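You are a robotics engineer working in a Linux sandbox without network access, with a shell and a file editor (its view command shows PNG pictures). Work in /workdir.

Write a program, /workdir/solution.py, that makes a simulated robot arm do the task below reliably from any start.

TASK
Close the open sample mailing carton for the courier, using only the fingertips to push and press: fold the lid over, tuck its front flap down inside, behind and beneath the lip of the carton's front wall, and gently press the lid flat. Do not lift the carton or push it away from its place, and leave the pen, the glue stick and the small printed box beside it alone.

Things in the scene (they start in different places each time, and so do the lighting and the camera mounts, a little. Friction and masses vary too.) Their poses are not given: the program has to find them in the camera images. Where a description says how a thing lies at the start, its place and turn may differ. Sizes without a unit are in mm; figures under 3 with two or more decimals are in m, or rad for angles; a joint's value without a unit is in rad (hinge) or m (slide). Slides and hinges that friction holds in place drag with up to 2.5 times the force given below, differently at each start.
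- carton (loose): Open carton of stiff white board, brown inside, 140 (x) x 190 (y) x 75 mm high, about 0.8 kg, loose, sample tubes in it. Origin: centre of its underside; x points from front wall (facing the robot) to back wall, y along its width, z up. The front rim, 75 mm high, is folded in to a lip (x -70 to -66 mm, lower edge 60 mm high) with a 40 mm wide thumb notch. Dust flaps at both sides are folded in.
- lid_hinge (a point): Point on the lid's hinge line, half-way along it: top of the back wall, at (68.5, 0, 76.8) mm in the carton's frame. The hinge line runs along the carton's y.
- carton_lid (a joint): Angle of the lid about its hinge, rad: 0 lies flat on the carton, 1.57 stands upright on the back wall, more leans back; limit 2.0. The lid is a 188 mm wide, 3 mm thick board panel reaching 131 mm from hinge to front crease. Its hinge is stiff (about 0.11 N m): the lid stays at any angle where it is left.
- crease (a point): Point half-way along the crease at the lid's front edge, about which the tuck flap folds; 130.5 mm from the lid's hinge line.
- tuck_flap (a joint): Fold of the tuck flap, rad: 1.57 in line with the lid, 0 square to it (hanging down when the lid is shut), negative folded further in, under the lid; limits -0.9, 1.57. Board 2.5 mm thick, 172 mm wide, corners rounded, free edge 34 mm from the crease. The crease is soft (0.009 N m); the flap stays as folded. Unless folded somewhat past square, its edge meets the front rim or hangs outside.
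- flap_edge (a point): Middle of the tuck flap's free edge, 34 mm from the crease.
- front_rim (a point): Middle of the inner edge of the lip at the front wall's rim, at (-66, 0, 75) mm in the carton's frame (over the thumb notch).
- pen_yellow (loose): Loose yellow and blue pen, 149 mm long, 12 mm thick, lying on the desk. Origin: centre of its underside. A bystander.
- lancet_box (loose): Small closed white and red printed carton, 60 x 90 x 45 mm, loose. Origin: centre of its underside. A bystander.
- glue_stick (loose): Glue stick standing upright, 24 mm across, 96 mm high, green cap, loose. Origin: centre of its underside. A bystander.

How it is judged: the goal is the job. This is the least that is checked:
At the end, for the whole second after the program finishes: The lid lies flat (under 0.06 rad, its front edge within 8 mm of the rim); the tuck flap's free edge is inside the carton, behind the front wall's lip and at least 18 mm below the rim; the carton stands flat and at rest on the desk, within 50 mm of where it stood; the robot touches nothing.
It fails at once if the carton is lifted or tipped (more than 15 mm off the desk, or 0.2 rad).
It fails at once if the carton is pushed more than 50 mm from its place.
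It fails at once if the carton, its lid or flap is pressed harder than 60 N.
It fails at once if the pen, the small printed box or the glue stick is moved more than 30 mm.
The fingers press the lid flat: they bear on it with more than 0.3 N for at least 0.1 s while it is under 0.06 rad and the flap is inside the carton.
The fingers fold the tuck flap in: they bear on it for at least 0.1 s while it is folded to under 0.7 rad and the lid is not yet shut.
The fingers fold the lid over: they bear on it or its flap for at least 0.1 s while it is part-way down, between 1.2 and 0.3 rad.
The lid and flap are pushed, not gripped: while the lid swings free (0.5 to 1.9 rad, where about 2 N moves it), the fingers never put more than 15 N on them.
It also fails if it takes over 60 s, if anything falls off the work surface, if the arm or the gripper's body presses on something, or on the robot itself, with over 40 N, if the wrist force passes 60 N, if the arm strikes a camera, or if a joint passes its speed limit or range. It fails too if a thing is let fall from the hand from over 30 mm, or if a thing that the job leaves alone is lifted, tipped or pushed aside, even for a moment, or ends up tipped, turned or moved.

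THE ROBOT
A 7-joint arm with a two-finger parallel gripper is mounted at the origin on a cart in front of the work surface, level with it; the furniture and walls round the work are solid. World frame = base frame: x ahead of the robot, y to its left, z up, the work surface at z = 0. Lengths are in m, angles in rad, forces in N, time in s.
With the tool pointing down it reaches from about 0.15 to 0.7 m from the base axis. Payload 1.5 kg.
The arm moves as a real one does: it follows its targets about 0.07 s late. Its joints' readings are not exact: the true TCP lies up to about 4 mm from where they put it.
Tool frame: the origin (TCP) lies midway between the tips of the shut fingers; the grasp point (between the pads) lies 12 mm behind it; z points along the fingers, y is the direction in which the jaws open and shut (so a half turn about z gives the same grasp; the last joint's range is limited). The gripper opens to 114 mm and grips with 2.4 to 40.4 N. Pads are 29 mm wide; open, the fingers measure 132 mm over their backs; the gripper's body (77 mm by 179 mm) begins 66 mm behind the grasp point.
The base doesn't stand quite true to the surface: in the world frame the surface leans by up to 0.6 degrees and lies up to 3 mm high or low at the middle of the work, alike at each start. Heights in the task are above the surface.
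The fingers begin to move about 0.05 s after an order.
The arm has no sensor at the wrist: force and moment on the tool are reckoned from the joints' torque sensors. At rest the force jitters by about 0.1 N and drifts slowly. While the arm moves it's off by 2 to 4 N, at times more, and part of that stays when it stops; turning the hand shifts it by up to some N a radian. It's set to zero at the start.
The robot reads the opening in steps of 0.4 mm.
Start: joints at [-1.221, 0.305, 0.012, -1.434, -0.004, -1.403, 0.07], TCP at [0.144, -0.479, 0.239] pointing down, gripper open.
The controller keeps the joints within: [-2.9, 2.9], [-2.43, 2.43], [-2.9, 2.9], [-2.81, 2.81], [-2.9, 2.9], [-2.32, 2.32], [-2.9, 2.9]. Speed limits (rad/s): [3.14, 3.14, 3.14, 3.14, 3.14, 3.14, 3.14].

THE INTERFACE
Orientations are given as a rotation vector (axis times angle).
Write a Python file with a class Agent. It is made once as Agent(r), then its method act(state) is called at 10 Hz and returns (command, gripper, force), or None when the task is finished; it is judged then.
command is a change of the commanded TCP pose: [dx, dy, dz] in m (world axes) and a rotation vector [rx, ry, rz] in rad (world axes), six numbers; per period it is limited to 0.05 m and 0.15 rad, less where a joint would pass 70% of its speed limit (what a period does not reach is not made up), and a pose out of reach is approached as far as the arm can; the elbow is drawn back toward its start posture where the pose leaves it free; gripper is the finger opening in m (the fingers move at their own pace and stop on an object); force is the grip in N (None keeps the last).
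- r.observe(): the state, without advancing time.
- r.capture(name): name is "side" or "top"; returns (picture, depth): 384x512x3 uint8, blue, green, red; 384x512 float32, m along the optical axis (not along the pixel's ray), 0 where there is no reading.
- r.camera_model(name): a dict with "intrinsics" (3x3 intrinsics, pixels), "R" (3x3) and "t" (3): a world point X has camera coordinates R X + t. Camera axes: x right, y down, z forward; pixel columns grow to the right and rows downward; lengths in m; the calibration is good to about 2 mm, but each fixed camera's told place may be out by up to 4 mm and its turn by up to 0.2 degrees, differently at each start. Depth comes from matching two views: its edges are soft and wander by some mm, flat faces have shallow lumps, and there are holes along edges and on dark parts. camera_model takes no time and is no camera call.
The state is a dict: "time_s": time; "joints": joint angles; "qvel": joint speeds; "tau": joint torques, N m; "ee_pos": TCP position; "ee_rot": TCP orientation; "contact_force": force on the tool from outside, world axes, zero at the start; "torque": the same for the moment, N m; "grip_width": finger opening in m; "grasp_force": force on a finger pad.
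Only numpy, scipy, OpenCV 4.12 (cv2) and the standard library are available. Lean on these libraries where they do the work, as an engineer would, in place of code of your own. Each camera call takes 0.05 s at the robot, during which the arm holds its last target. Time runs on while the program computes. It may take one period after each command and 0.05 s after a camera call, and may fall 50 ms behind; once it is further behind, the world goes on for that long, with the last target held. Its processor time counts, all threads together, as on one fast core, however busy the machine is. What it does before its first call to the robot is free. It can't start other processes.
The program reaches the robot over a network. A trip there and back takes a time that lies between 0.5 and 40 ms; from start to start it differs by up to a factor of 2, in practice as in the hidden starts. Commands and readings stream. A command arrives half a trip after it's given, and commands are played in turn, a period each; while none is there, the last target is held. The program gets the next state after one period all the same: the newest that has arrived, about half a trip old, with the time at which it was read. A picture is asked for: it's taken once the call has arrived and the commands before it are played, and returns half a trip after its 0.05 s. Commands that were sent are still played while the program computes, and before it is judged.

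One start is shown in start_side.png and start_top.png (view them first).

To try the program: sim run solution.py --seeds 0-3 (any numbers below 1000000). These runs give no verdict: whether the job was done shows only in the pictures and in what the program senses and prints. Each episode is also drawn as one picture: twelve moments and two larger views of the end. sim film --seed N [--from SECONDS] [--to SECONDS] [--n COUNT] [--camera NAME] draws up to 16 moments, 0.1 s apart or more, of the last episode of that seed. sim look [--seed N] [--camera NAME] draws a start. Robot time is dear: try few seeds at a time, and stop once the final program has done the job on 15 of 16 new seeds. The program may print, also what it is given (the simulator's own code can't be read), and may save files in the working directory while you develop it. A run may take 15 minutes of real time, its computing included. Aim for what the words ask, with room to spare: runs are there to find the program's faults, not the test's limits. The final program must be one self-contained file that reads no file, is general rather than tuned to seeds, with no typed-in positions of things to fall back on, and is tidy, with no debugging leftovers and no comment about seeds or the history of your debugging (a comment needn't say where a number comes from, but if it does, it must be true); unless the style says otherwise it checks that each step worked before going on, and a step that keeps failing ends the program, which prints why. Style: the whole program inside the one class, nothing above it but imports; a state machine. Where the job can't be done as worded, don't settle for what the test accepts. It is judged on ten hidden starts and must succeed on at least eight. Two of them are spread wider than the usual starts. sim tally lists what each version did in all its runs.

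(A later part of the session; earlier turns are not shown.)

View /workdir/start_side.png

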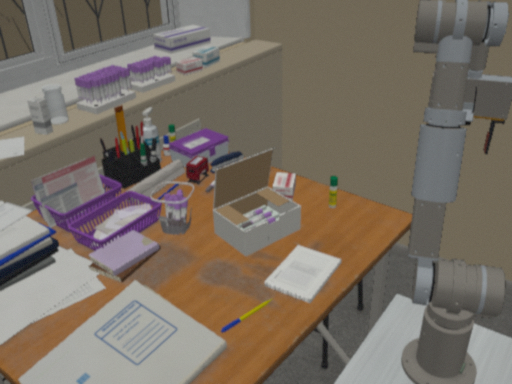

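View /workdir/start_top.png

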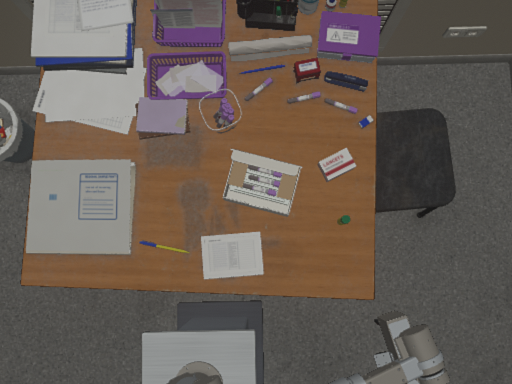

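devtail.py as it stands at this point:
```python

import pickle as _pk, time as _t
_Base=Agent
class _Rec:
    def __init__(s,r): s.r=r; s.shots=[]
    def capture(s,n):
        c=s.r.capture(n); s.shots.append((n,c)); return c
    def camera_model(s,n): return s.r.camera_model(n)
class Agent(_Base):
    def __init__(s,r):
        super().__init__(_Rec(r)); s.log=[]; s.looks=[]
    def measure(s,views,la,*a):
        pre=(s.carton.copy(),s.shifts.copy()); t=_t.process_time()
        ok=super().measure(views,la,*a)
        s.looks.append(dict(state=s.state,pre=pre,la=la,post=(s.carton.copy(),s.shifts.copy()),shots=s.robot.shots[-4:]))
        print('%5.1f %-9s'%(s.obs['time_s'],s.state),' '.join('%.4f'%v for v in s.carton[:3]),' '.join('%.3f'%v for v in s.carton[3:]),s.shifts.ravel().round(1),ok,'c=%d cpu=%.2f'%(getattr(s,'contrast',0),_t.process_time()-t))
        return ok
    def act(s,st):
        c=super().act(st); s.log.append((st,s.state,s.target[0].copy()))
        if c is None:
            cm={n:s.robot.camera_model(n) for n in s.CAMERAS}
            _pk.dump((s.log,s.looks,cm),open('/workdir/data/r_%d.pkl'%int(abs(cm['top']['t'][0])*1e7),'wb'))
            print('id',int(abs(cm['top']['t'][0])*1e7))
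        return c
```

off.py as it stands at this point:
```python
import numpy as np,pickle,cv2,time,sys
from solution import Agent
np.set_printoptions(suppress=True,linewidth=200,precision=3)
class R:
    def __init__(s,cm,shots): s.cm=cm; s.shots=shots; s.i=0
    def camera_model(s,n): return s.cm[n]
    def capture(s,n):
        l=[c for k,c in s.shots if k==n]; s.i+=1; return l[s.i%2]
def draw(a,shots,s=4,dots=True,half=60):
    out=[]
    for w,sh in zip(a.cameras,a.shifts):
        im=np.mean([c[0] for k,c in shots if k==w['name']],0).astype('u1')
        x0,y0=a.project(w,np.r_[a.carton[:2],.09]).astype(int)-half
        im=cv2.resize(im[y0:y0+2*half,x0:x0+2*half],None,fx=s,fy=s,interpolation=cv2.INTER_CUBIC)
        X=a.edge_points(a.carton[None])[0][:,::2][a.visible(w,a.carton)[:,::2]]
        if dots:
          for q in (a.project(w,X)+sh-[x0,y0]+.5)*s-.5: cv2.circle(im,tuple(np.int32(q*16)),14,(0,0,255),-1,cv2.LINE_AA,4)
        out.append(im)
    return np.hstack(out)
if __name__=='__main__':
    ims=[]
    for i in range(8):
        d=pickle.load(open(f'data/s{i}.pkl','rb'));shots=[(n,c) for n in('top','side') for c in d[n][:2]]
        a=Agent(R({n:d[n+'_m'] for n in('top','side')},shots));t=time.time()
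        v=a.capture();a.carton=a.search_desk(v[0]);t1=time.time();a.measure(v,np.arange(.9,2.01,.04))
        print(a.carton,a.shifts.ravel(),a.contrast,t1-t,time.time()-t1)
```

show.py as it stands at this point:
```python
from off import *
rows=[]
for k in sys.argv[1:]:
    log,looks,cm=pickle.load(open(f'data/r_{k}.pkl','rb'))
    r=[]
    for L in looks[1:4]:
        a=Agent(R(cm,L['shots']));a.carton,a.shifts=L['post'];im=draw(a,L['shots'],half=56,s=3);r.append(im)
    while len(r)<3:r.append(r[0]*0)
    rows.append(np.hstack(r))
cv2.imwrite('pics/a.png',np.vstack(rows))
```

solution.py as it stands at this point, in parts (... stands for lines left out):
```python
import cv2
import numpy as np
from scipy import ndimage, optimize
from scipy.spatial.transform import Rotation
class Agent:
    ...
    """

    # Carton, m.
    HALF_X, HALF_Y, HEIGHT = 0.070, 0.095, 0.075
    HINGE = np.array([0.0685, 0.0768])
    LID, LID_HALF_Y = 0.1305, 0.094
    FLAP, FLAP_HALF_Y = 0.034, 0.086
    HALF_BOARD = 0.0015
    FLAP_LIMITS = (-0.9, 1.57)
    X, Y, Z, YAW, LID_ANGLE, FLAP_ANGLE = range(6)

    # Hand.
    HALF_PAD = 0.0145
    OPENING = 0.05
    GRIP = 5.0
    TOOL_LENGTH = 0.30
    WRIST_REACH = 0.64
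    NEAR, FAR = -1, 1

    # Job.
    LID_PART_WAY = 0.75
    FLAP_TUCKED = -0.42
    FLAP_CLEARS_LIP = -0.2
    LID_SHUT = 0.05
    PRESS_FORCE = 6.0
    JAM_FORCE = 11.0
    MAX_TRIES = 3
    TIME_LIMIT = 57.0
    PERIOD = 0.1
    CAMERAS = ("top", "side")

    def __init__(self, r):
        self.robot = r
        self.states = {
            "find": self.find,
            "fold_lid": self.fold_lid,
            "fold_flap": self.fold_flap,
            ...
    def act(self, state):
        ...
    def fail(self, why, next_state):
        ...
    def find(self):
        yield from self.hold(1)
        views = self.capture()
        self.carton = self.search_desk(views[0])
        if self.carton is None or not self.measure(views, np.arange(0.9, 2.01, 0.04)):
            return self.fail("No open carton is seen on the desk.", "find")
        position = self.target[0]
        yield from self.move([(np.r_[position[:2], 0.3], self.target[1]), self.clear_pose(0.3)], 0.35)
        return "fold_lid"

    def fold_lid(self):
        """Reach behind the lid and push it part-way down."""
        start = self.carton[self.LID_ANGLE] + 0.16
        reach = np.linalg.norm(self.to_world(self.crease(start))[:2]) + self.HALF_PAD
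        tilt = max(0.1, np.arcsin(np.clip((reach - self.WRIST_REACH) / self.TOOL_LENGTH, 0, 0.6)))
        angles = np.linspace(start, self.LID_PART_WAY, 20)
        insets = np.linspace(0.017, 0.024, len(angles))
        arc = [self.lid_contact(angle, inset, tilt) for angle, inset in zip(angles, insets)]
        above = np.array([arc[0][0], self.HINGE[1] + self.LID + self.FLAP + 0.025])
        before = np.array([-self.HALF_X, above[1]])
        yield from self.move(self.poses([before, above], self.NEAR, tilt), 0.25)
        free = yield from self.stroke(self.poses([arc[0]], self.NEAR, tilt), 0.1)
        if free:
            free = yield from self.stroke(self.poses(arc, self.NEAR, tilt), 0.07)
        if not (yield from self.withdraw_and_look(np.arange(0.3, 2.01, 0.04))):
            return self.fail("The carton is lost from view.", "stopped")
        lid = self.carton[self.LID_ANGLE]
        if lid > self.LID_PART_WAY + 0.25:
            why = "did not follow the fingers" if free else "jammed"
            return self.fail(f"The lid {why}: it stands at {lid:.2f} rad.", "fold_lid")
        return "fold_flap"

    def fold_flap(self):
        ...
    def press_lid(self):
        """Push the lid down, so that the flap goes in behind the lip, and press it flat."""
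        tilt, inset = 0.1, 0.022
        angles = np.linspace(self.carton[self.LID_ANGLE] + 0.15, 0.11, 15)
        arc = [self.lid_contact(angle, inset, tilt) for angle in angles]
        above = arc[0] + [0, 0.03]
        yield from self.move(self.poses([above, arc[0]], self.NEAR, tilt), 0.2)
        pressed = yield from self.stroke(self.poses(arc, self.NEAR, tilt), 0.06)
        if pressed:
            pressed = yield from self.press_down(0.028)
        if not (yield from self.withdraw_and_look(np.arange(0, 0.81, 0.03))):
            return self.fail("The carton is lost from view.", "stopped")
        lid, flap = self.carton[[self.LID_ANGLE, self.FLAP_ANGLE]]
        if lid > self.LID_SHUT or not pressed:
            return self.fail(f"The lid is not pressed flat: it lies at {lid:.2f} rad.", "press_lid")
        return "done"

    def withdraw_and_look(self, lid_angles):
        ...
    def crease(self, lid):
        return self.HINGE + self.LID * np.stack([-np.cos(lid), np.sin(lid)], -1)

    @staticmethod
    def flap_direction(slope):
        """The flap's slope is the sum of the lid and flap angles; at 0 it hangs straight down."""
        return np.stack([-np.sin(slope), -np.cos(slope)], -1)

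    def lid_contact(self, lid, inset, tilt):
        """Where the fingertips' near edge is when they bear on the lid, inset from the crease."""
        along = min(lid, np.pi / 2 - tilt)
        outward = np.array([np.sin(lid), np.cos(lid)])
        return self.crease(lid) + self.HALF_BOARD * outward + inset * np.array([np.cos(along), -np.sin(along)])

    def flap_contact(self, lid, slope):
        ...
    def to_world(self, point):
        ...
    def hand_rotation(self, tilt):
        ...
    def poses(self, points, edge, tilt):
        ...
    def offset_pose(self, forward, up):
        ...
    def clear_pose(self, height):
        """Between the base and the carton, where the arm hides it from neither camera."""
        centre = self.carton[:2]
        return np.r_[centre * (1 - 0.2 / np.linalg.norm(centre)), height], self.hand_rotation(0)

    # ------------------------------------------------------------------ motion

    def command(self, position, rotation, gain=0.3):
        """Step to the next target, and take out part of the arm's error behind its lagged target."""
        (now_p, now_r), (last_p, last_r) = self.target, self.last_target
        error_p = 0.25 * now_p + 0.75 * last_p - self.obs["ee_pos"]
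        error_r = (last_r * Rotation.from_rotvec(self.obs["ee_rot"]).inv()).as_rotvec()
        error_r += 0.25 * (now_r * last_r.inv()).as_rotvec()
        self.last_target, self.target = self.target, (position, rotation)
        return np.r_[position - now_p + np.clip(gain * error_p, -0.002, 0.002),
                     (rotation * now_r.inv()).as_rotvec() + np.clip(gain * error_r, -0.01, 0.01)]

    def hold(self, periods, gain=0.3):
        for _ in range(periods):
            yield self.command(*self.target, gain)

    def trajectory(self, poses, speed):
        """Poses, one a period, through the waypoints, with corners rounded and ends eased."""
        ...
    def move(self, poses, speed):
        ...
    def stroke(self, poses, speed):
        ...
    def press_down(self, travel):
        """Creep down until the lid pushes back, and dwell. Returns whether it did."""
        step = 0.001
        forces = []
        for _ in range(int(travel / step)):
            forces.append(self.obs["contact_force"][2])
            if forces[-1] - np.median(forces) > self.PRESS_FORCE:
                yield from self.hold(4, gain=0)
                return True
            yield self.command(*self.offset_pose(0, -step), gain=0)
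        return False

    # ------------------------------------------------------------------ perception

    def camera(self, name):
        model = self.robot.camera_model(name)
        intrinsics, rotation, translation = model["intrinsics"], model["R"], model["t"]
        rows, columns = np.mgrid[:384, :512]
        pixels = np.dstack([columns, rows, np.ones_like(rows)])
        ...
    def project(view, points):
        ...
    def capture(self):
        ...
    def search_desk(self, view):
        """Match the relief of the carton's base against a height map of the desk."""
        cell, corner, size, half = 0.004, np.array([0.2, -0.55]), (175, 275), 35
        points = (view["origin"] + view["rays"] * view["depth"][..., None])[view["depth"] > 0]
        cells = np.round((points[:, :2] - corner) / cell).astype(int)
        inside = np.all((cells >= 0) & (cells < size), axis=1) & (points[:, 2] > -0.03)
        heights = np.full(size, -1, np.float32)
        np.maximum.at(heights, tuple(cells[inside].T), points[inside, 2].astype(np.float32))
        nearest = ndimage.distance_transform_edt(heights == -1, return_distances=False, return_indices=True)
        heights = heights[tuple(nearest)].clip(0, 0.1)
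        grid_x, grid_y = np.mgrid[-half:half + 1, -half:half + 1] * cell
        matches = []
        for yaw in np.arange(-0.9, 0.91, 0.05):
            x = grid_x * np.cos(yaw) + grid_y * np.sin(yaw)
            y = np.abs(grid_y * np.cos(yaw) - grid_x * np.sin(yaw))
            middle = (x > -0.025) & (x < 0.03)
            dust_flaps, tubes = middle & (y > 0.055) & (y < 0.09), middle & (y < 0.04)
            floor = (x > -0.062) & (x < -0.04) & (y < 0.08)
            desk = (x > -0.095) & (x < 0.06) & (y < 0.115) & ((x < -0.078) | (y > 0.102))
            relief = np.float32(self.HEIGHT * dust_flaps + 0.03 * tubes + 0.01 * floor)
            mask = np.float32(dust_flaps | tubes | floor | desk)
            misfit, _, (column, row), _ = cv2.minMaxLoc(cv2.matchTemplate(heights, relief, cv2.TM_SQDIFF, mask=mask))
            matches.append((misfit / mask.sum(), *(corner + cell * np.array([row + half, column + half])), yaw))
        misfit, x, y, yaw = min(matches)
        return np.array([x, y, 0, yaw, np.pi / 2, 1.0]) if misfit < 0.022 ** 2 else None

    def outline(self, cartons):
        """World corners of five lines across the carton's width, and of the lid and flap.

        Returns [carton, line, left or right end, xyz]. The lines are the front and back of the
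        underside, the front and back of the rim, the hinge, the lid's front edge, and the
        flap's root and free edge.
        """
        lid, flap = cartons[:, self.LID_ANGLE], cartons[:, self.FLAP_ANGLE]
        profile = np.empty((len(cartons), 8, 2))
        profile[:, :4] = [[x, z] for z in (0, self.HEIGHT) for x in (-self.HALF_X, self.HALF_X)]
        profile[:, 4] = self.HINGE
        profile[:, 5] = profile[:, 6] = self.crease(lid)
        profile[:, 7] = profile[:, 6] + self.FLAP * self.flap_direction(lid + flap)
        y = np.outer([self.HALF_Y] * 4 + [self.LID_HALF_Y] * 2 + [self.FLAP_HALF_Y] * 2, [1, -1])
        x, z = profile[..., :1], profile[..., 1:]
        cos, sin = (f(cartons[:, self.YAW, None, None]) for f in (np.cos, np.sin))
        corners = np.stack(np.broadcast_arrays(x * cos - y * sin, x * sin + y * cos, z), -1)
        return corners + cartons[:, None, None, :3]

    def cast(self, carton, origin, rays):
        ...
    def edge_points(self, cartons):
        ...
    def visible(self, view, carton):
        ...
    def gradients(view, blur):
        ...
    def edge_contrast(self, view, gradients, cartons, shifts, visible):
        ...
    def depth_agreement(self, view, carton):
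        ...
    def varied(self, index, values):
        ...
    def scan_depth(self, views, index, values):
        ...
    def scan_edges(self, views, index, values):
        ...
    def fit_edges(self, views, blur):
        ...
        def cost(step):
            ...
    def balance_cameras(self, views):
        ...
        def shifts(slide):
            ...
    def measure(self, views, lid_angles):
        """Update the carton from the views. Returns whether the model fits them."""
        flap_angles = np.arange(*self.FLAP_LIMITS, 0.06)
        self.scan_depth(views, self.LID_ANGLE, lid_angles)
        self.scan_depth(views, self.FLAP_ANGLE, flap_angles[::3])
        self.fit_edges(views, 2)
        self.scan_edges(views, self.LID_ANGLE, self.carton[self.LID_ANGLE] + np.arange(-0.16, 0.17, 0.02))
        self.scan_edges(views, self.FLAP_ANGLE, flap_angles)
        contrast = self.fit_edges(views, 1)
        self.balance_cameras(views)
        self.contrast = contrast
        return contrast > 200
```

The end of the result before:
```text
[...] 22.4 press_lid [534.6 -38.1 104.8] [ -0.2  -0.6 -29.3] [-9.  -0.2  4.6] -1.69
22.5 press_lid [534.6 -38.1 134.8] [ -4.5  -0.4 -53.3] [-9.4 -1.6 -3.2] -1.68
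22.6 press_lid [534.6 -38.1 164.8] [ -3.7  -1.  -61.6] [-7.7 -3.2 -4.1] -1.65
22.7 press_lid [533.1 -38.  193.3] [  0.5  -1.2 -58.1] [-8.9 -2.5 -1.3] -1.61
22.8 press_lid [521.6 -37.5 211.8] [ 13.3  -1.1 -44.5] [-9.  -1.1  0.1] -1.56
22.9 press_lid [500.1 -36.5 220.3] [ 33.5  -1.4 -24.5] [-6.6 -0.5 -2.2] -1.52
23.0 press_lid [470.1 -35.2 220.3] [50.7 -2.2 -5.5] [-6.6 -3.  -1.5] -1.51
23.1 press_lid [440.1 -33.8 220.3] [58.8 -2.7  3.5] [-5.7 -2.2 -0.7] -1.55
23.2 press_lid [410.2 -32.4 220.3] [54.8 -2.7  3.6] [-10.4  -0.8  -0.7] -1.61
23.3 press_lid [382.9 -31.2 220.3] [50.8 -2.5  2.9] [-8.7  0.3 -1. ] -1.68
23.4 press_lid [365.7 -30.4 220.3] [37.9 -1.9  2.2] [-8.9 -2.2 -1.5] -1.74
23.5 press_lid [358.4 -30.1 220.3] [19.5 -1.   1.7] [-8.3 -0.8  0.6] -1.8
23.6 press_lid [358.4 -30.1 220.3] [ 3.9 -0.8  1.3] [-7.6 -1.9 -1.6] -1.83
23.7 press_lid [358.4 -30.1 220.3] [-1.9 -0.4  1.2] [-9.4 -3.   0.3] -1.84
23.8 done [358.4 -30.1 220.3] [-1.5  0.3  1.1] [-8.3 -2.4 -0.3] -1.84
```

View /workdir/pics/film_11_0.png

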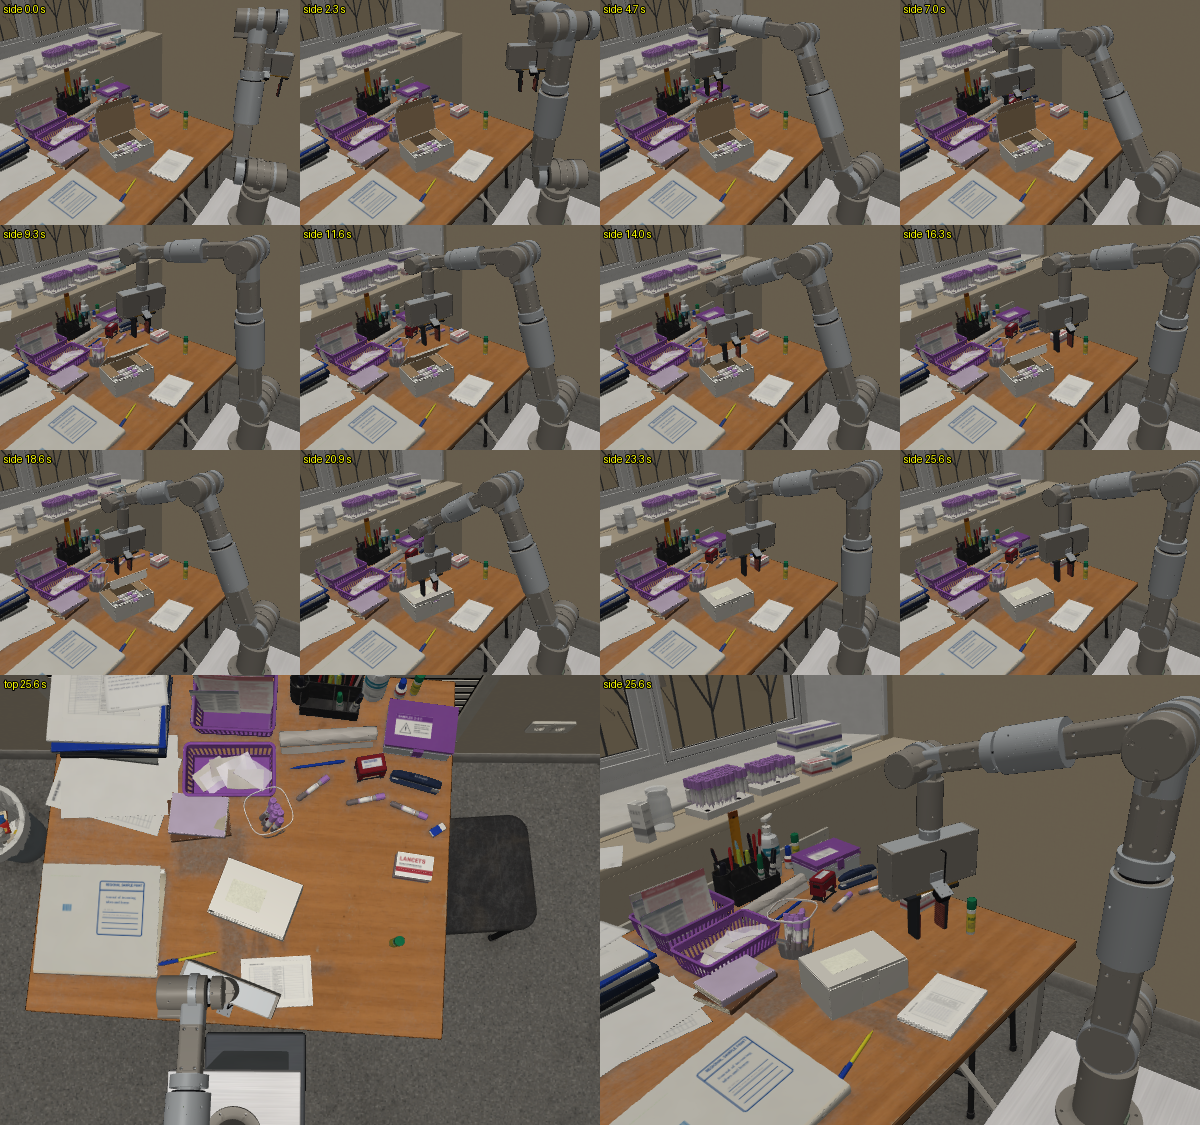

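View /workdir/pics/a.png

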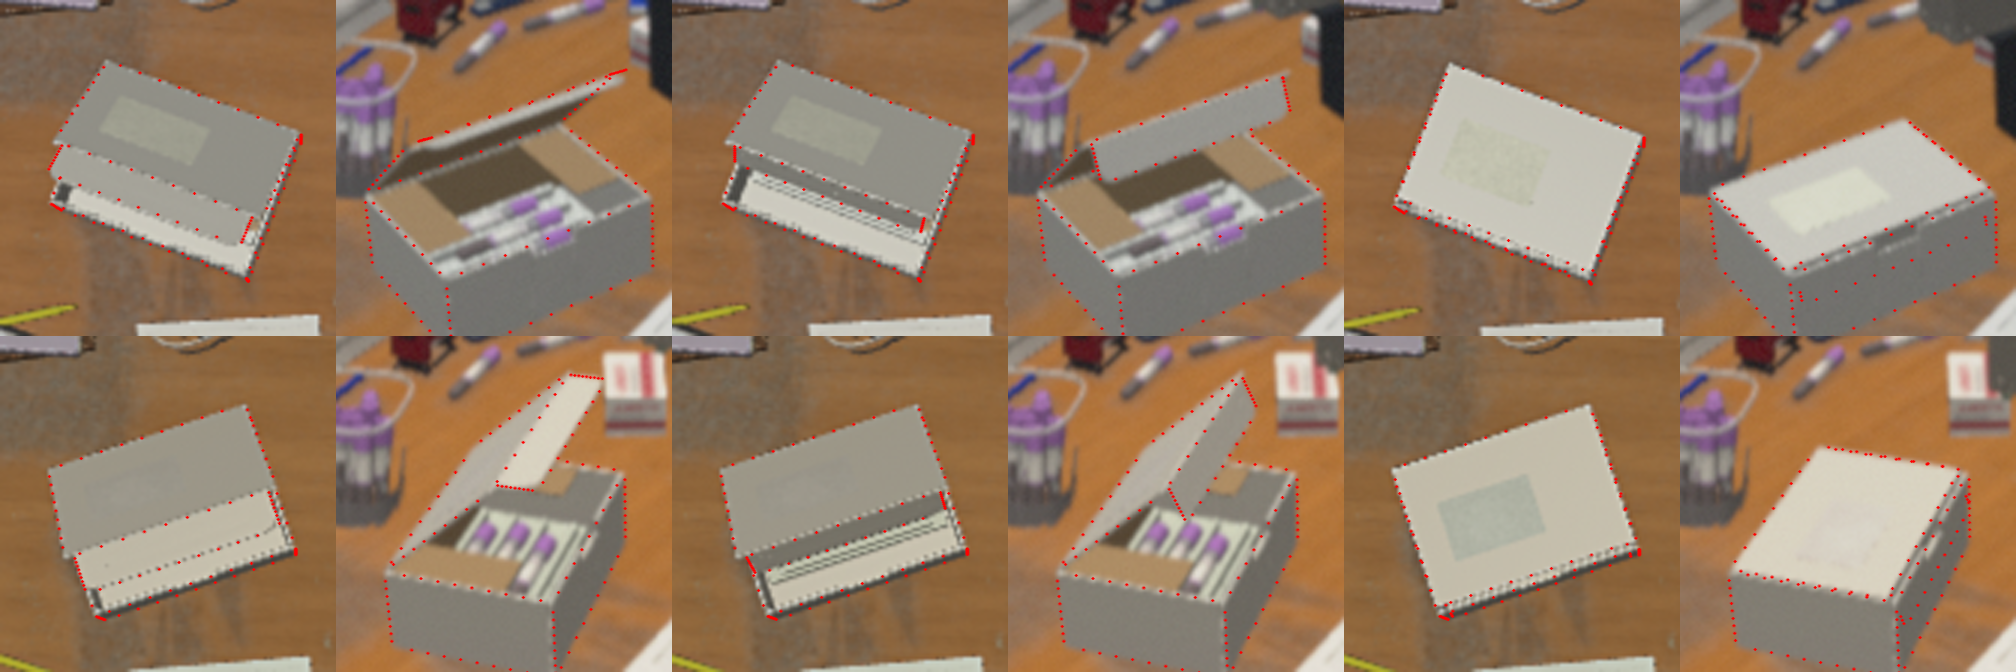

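```bash
cd /workdir; python3 - <<'E'
s=open('solution.py').read()
def rep(a,b):
    global s
    assert s.count(a)==1,a
    s=s.replace(a,b)
rep("    HALF_BOARD = 0.0015\n","    LIP_X = -0.066\n    HALF_BOARD = 0.0015\n")
rep("PRESS_FORCE = 6.0","PRESS_FORCE = 4.0")
rep("    JAM_FORCE = 11.0\n","    JAM_FORCE = 11.0\n    MIN_CONTRAST = 240\n")
rep("    PERIOD = 0.1\n","    PERIOD = 0.1\n    TRACKING_GAIN = 0.15\n")
rep("rotation, gain=0.3)","rotation, gain=TRACKING_GAIN)")
rep("periods, gain=0.3)","periods, gain=TRACKING_GAIN)")
rep("self.LID_ANGLE] + 0.16\n","self.LID_ANGLE] + 0.2\n")
rep("np.arange(0.9, 2.01, 0.04)","np.arange(0.7, 2.01, 0.04)")
rep("""        lid, flap = self.carton[[self.LID_ANGLE, self.FLAP_ANGLE]]
        if lid > self.LID_SHUT""","""        lid, flap = self.carton[[self.LID_ANGLE, self.FLAP_ANGLE]]
        if self.flap_edge(lid, flap)[0] < self.LIP_X:
            room_to_fold = lid > 0.45
            return self.fail("The flap has not gone in behind the lip.", "fold_flap" if room_to_fold else "stopped")
        if lid > self.LID_SHUT""")
rep("""    def lid_contact(""",'''    def flap_edge(self, lid, flap):
        return self.crease(lid) + self.FLAP * self.flap_direction(lid + flap)

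    def possible_flap_angles(self, lid):
        """Angles at which the flap does not pass through the front wall."""
        angles = np.arange(*self.FLAP_LIMITS, 0.06)
        edge = self.flap_edge(lid, angles)
        outside = (edge[:, 0] < self.LIP_X) & (edge[:, 1] < self.HEIGHT - 0.015)
        return angles[~outside] if self.crease(lid)[1] < self.HEIGHT + 0.015 else angles

    def lid_contact(''')
rep("profile[:, 6] + self.FLAP * self.flap_direction(lid + flap)","self.flap_edge(lid, flap)")
rep('''        """World corners of five lines across the carton's width, and of the lid and flap.

        Returns [carton, line, left or right end, xyz]. The lines are the front and back of the
        underside, the front and back of the rim, the hinge, the lid's front edge, and the
        flap's root and free edge.
''','''        """Ends of the eight lines across the carton's width: [carton, line, left or right, xyz].

        The lines are the front and back of the underside, the front and back of the rim, the
        hinge, the lid's front edge, and the flap's root and free edge.
''')
a=s.index("        step = 0.001\n");b=s.index("    # ------------------------------------------------------------------ perception")
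s=s[:a]+'''        step = 0.0005
        forces = []
        for _ in range(int(travel / step)):
            forces.append(self.obs["contact_force"][2])
            threshold = np.median(forces) + self.PRESS_FORCE
            if forces[-1] > threshold:
                yield from self.hold(4, gain=0)
                if self.obs["contact_force"][2] > threshold:
                    return True
            yield self.command(*self.offset_pose(0, -step), gain=0)
        return False

'''+s[b:]
rep("press_down(0.028)","press_down(0.024)")
rep("+ 0.15, 0.11, 15)","+ 0.15, 0.10, 15)")
a=s.index("        heights = heights[tuple(nearest)]");b=s.index("    def outline(")
s=s[:a]+'''        heights = heights[tuple(nearest)]
        costs = [np.minimum(np.abs(heights - level), 0.04) for level in (0, 0.01, 0.03, self.HEIGHT)]
        for cost in costs[2:]:
            cost[heights > 0.12] = 0.012  # the lid may overhang the tubes and the dust flaps
        grid_x, grid_y = np.mgrid[-half:half + 1, -half:half + 1] * cell
        matches = []
        for yaw in np.arange(-0.9, 0.91, 0.05):
            x = grid_x * np.cos(yaw) + grid_y * np.sin(yaw)
            y = np.abs(grid_y * np.cos(yaw) - grid_x * np.sin(yaw))
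            desk = (x > -0.095) & (x < 0.06) & (y < 0.115) & ((x < -0.078) | (y > 0.102))
            floor = (x > -0.062) & (x < -0.04) & (y < 0.08)
            middle = (x > -0.025) & (x < 0.03)
            tubes, dust_flaps = middle & (y < 0.04), middle & (y > 0.055) & (y < 0.09)
            regions = np.float32([desk, floor, tubes, dust_flaps])
            total = sum(cv2.matchTemplate(cost, region, cv2.TM_CCORR) for cost, region in zip(costs, regions))
            misfit, _, (column, row), _ = cv2.minMaxLoc(total / regions.sum())
            matches.append((misfit, *(corner + cell * np.array([row + half, column + half])), yaw))
        _, x, y, yaw = min(matches)
        return np.array([x, y, 0, yaw, np.pi / 2, 1.0])

'''+s[b:]
rep("if self.carton is None or not self.measure","if not self.measure")
a=s.index("        flap_angles = np.arange(*self.FLAP_LIMITS, 0.06)\n        self.scan_depth")
s=s[:a]+'''        self.scan_depth(views, self.LID_ANGLE, lid_angles)
        self.scan_depth(views, self.FLAP_ANGLE, self.possible_flap_angles(self.carton[self.LID_ANGLE])[::3])
        self.fit_edges(views, 2)
        self.scan_edges(views, self.LID_ANGLE, self.carton[self.LID_ANGLE] + np.arange(-0.16, 0.17, 0.02))
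        self.scan_edges(views, self.FLAP_ANGLE, self.possible_flap_angles(self.carton[self.LID_ANGLE]))
        contrast = self.fit_edges(views, 1)
        self.balance_cameras(views)
        return contrast > self.MIN_CONTRAST
'''
open('solution.py','w').write(s)
d=open('devtail.py').read()
d=d.replace("    def act(s,st):","    def fit_edges(s,v,b):\n        s.contrast=super().fit_edges(v,b); return s.contrast\n    def act(s,st):")
open('devtail.py','w').write(d)
o=open('off.py').read().replace("from solution import Agent","from solution import Agent as A0\nclass Agent(A0):\n    def fit_edges(s,v,b):\n        s.contrast=super().fit_edges(v,b); return s.contrast")
open('off.py','w').write(o)
E
python3 off.py; cat > off2.py <<'E'
from off import *
rng=np.random.default_rng(0)
for k in sys.argv[1:]:
    log,looks,cm=pickle.load(open(f'data/r_{k}.pkl','rb'))
    for L in looks:
        a=Agent(R(cm,L['shots']));v=a.capture();print('search',a.search_desk(v[0])[[0,1,3]],end=' ')
        a.carton,a.shifts=[x.copy() for x in L['pre']];a.measure(v,L['la']);print(L['state'],a.carton,int(a.contrast))
        for j in range(3):
            a.carton,a.shifts=[x.copy() for x in L['pre']];e=rng.normal(size=3)*[.006,.006,.05];a.carton[[0,1,3]]+=e;a.measure(v,L['la']);print('      pert',e,a.carton,int(a.contrast))
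        a.carton,a.shifts=[x.copy() for x in L['pre']];a.carton[:2]+=rng.choice([-1,1],2)*.05;a.measure(v,L['la']);print('      wrong',a.carton,int(a.contrast))
E
python3 off2.py 1570227 1650806
```

```text
[ 0.559 -0.046 -0.    -0.344  1.741  1.019] [ 0.808 -1.381  0.624  2.382] 388.30006665749295 0.5880327224731445 0.8721444606781006
[ 0.559 -0.055  0.001  0.316  1.471  0.787] [-0.928 -0.334  0.73  -0.812] 337.70543191491004 0.5155587196350098 1.066840410232544
[ 0.579 -0.156 -0.    -0.287  1.624  0.911] [ 1.123  0.056 -0.66   1.471] 372.4732724164095 0.826343297958374 1.471837043762207
[ 0.551 -0.157  0.001  0.052  1.42   0.486] [ 0.058  0.228 -0.198 -0.17 ] 391.7113583190368 0.5382394790649414 0.8618636131286621
[ 0.577 -0.105  0.001 -0.303  1.634  0.635] [-0.058  0.33  -0.2   -0.442] 400.12456730870025 0.6755750179290771 0.946962833404541
[ 0.561  0.006  0.    -0.159  1.313  0.806] [ 0.256 -0.446  0.189  0.696] 413.6983032606936 0.4703249931335449 1.026263952255249
[ 0.566 -0.226 -0.    -0.086  1.818  1.05 ] [ 0.187 -0.402  0.211  0.706] 348.90408165485485 0.6939072608947754 0.8293933868408203
[ 0.582 -0.139  0.     0.241  1.656  0.886] [ 0.791  0.286 -0.685  0.747] 384.60728615910386 0.5356762409210205 1.2614293098449707
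search [ 0.564 -0.046 -0.3  ] find [ 0.559 -0.046 -0.    -0.344  1.743  1.015] 387
      pert [ 0.001 -0.001  0.032] [ 0.557 -0.046 -0.001 -0.342  1.69   1.273] 371
      pert [ 0.001 -0.003  0.018] [ 0.557 -0.046 -0.001 -0.342  1.688  1.277] 372
      pert [ 0.008  0.006 -0.035] [ 0.559 -0.046  0.    -0.347  1.692  1.481] 382
      wrong [ 0.629  0.002  0.    -0.269  1.383  1.501] 188
search [ 0.54  -0.026 -0.2  ] fold_lid [ 0.558 -0.047  0.    -0.357  0.798  1.352] 409
      pert [-0.004  0.    -0.116] [ 0.558 -0.047  0.    -0.359  0.799  1.346] 409
      pert [-0.001 -0.007 -0.037] [ 0.558 -0.047  0.    -0.358  0.8    1.343] 409
      pert [-0.003 -0.002  0.021] [ 0.558 -0.047  0.    -0.357  0.798  1.353] 409
      wrong [ 0.518 -0.097  0.001 -0.395  0.882  0.928] 161
search [ 0.556 -0.046 -0.4  ] fold_flap [ 0.558 -0.047  0.    -0.36   0.783 -0.417] 387
      pert [-0.001  0.008 -0.033] [ 0.558 -0.047  0.    -0.36   0.783 -0.427] 387
      pert [0.002 0.005 0.005] [ 0.558 -0.047  0.    -0.361  0.782 -0.43 ] 388
      pert [-0.004 -0.006 -0.023] [ 0.558 -0.047  0.    -0.361  0.782 -0.429] 388
      wrong [ 0.617 -0.002 -0.    -0.337  0.615  1.555] 174
search [ 0.756  0.122 -0.5  ] press_lid [ 0.558 -0.046  0.    -0.358 -0.008 -0.6  ] 411
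      pert [-0.006 -0.001 -0.008] [ 0.558 -0.046  0.    -0.357 -0.008 -0.78 ] 411
      pert [0.003 0.001 0.018] [ 0.558 -0.047  0.    -0.357 -0.007 -0.78 ] 411
      pert [-0.004 -0.001  0.039] [ 0.558 -0.046  0.001 -0.358 -0.009 -0.6  ] 411
      wrong [ 0.65  -0.092  0.001 -0.545 -0.053  1.566] 121
search [ 0.56  -0.046  0.3  ] find [ 0.559 -0.055  0.001  0.313  1.472  0.715] 335
      pert [-0.008  0.009  0.067] [ 0.559 -0.055  0.001  0.316  1.475  0.777] 338
      pert [ 0.005  0.002 -0.016] [ 0.559 -0.055  0.001  0.315  1.472  0.789] 336
      pert [0.009 0.012 0.09 ] [ 0.559 -0.055  0.001  0.316  1.471  0.793] 338
      wrong [ 0.51   0.008 -0.     0.334  1.41   1.064] 144
search [ 0.528 -0.054  0.3  ] fold_lid [ 0.559 -0.055  0.001  0.311  0.782  0.817] 359
      pert [ 0.002 -0.007 -0.   ] [ 0.559 -0.055  0.001  0.311  0.783  0.802] 359
      pert [ 0.004 -0.008  0.02 ] [ 0.559 -0.055  0.001  0.311  0.782  0.817] 359
      pert [ 0.003  0.004 -0.059] [ 0.559 -0.055  0.001  0.311  0.784  0.79 ] 360
      wrong [ 0.6   -0.094 -0.     0.302  1.31   1.187] 138
search [ 0.56  -0.054  0.3  ] fold_flap [ 0.56  -0.055  0.001  0.309  0.771 -0.355] 368
      pert [-0.003 -0.007  0.087] [ 0.56  -0.055  0.001  0.309  0.773 -0.343] 368
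      pert [-0.003  0.002 -0.013] [ 0.559 -0.055  0.001  0.309  0.772 -0.352] 368
      pert [0.01  0.008 0.032] [ 0.559 -0.055  0.001  0.309  0.772 -0.353] 368
      wrong [ 0.616 -0.129  0.     0.204  0.694  1.672] 131
search [ 0.752  0.126 -0.35 ] press_lid [ 0.559 -0.055  0.001  0.308 -0.003 -0.9  ] 385
      pert [0.    0.004 0.05 ] [ 0.559 -0.055  0.001  0.308 -0.    -0.42 ] 385
      pert [-0.004  0.011 -0.066] [ 0.56  -0.055  0.001  0.308 -0.003 -0.42 ] 385
      pert [-0.004  0.006  0.002] [ 0.559 -0.055  0.001  0.31  -0.006 -0.9  ] 385
      wrong [ 0.495 -0.107  0.     0.047 -0.087 -0.9  ] 143
```

```bash
cd /workdir; cat solution.py devtail.py > dev.py; sim run dev.py --seeds 2-7 | tee run2.txt; python3 show.py $(grep ' id ' run2.txt | awk '{print $2}')
```

View /workdir/pics/a.png

```text
seed 2: ran (26.07 s, 0.92 s of it while the program computed)
  peaks (forces smoothed over 0.04 s; joint_speed as a share of its limit): {'wrist_N': 7.5, 'joint_speed': 0.34}
  printed:
      0.1 find      0.5793 -0.1562 0.0003 -0.286 1.622 0.912 [ 1.2  0.  -0.7  1.6] True c=372 cpu=0.97
      8.9 fold_lid  0.5788 -0.1565 0.0008 -0.290 0.814 1.328 [ 1.2  0.1 -0.7  1.5] True c=373 cpu=1.01
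     15.2 fold_flap 0.5790 -0.1565 0.0005 -0.290 0.799 -0.406 [ 1.1  0.2 -0.8  1.4] True c=360 cpu=0.92
     24.3 press_lid 0.5792 -0.1563 0.0007 -0.286 -0.013 -0.840 [ 1.1  0.3 -0.8  1.2] True c=375 cpu=0.81
    The carton is closed.
    id 1508964
seed 3: ran (29.96 s, 1.25 s of it while the program computed)
  peaks (forces smoothed over 0.04 s; joint_speed as a share of its limit): {'wrist_N': 2.5, 'joint_speed': 0.31}
  printed:
      0.1 find      0.5508 -0.1574 0.0008 0.052 1.420 0.484 [ 0.   0.2 -0.2 -0.2] True c=391 cpu=1.09
      8.8 fold_lid  0.5510 -0.1571 0.0008 0.051 0.807 1.554 [ 0.1  0.4 -0.4 -0.3] True c=389 cpu=1.03
     15.1 fold_flap 0.5512 -0.1571 0.0005 0.052 0.803 1.668 [ 0.1  0.4 -0.3 -0.3] True c=386 cpu=1.04
    fold_flap: The flap, at 1.67 rad, would not clear the lip.
     21.6 fold_flap 0.5508 -0.1571 0.0009 0.049 0.807 1.554 [ 0.1  0.5 -0.4 -0.4] True c=384 cpu=0.98
    fold_flap: The flap, at 1.55 rad, would not clear the lip.
     28.1 fold_flap 0.5532 -0.1575 0.0008 0.043 0.803 1.557 [ 0.1  0.5 -0.4 -0.4] True c=382 cpu=1.15
    fold_flap: The flap, at 1.56 rad, would not clear the lip.
    Stopped: fold_flap keeps failing. The flap, at 1.56 rad, would not clear the lip.
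    id 1585585
seed 4: ran (26.13 s, 0.8 s of it while the program computed)
  peaks (forces smoothed over 0.04 s; joint_speed as a share of its limit): {'wrist_N': 7.56, 'joint_speed': 0.34}
  printed:
      0.1 find      0.5771 -0.1054 0.0005 -0.302 1.636 0.626 [-0.1  0.3 -0.2 -0.4] True c=400 cpu=0.99
      9.2 fold_lid  0.5769 -0.1058 0.0003 -0.301 0.783 0.712 [ 0.1  0.  -0.   0.1] True c=395 cpu=0.99
     15.4 fold_flap 0.5772 -0.1057 0.0004 -0.301 0.765 -0.299 [ 0.1  0.2 -0.2 -0.1] True c=382 cpu=0.91
     24.3 press_lid 0.5776 -0.1055 0.0006 -0.296 -0.015 -0.900 [-0.   0.4 -0.2 -0.5] True c=423 cpu=0.93
    The carton is closed.
    id 1579744
seed 5: ran (25.41 s, 0.92 s of it while the program computed)
  peaks (forces smoothed over 0.04 s; joint_speed as a share of its limit): {'wrist_N': 6.52, 'joint_speed': 0.29}
  printed:
      0.1 find      0.5617 0.0057 -0.0000 -0.153 1.317 0.833 [ 0.3 -0.6  0.3  0.9] True c=414 cpu=0.97
      8.3 fold_lid  0.5605 0.0052 0.0002 -0.151 0.807 0.714 [ 0.3 -0.4  0.1  0.7] True c=392 cpu=1.22
     14.6 fold_flap 0.5605 0.0054 0.0004 -0.154 0.799 -0.367 [ 0.4 -0.3 -0.   0.7] True c=382 cpu=1.03
     23.6 press_lid 0.5610 0.0057 0.0005 -0.151 -0.014 -0.780 [ 0.2  0.1 -0.2  0.2] True c=428 cpu=0.94
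    The carton is closed.
    id 1597243
seed 6: ran (26.99 s, 1.02 s of it while the program computed)
  peaks (forces smoothed over 0.04 s; joint_speed as a share of its limit): {'wrist_N': 8.5, 'joint_speed': 0.33}
  printed:
      0.1 find      0.5670 -0.2264 0.0005 -0.088 1.816 1.098 [ 0.   0.2 -0.1 -0.2] True c=357 cpu=1.29
      9.8 fold_lid  0.5668 -0.2266 0.0008 -0.093 0.789 0.850 [-0.   0.4 -0.3 -0.5] True c=346 cpu=0.76
     16.0 fold_flap 0.5670 -0.2267 0.0006 -0.096 0.784 -0.396 [-0.   0.3 -0.3 -0.4] True c=345 cpu=0.87
     25.2 press_lid 0.5664 -0.2268 0.0008 -0.095 -0.017 -0.900 [-0.   0.3 -0.3 -0.4] True c=381 cpu=1.03
    The carton is closed.
    id 1873885
seed 7: ran (26.71 s, 0.81 s of it while the program computed)
  peaks (forces smoothed over 0.04 s; joint_speed as a share of its limit): {'wrist_N': 7.53, 'joint_speed': 0.3}
  printed:
      0.1 find      0.5818 -0.1394 0.0003 0.243 1.653 1.245 [ 0.7  0.3 -0.7  0.7] True c=381 cpu=1.30
      9.7 fold_lid  0.5819 -0.1390 0.0005 0.250 0.769 1.047 [ 0.8  0.1 -0.5  1. ] True c=371 cpu=0.74
     16.1 fold_flap 0.5823 -0.1392 0.0003 0.249 0.753 -0.396 [ 0.7  0.  -0.4  1. ] True c=375 cpu=0.69
     24.9 press_lid 0.5823 -0.1392 0.0006 0.247 -0.013 -0.481 [ 0.7  0.2 -0.6  0.8] True c=410 cpu=0.79
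    The carton is closed.
    id 1866473
seed 2 drawn, picture: /workdir/pics/film_17_2.png
seed 3 drawn, picture: /workdir/pics/film_17_3.png
seed 4 drawn, picture: /workdir/pics/film_17_4.png
seed 5 drawn, picture: /workdir/pics/film_17_5.png
seed 6 drawn, picture: /workdir/pics/film_17_6.png
seed 7 drawn, picture: /workdir/pics/film_17_7.png
6 run
```

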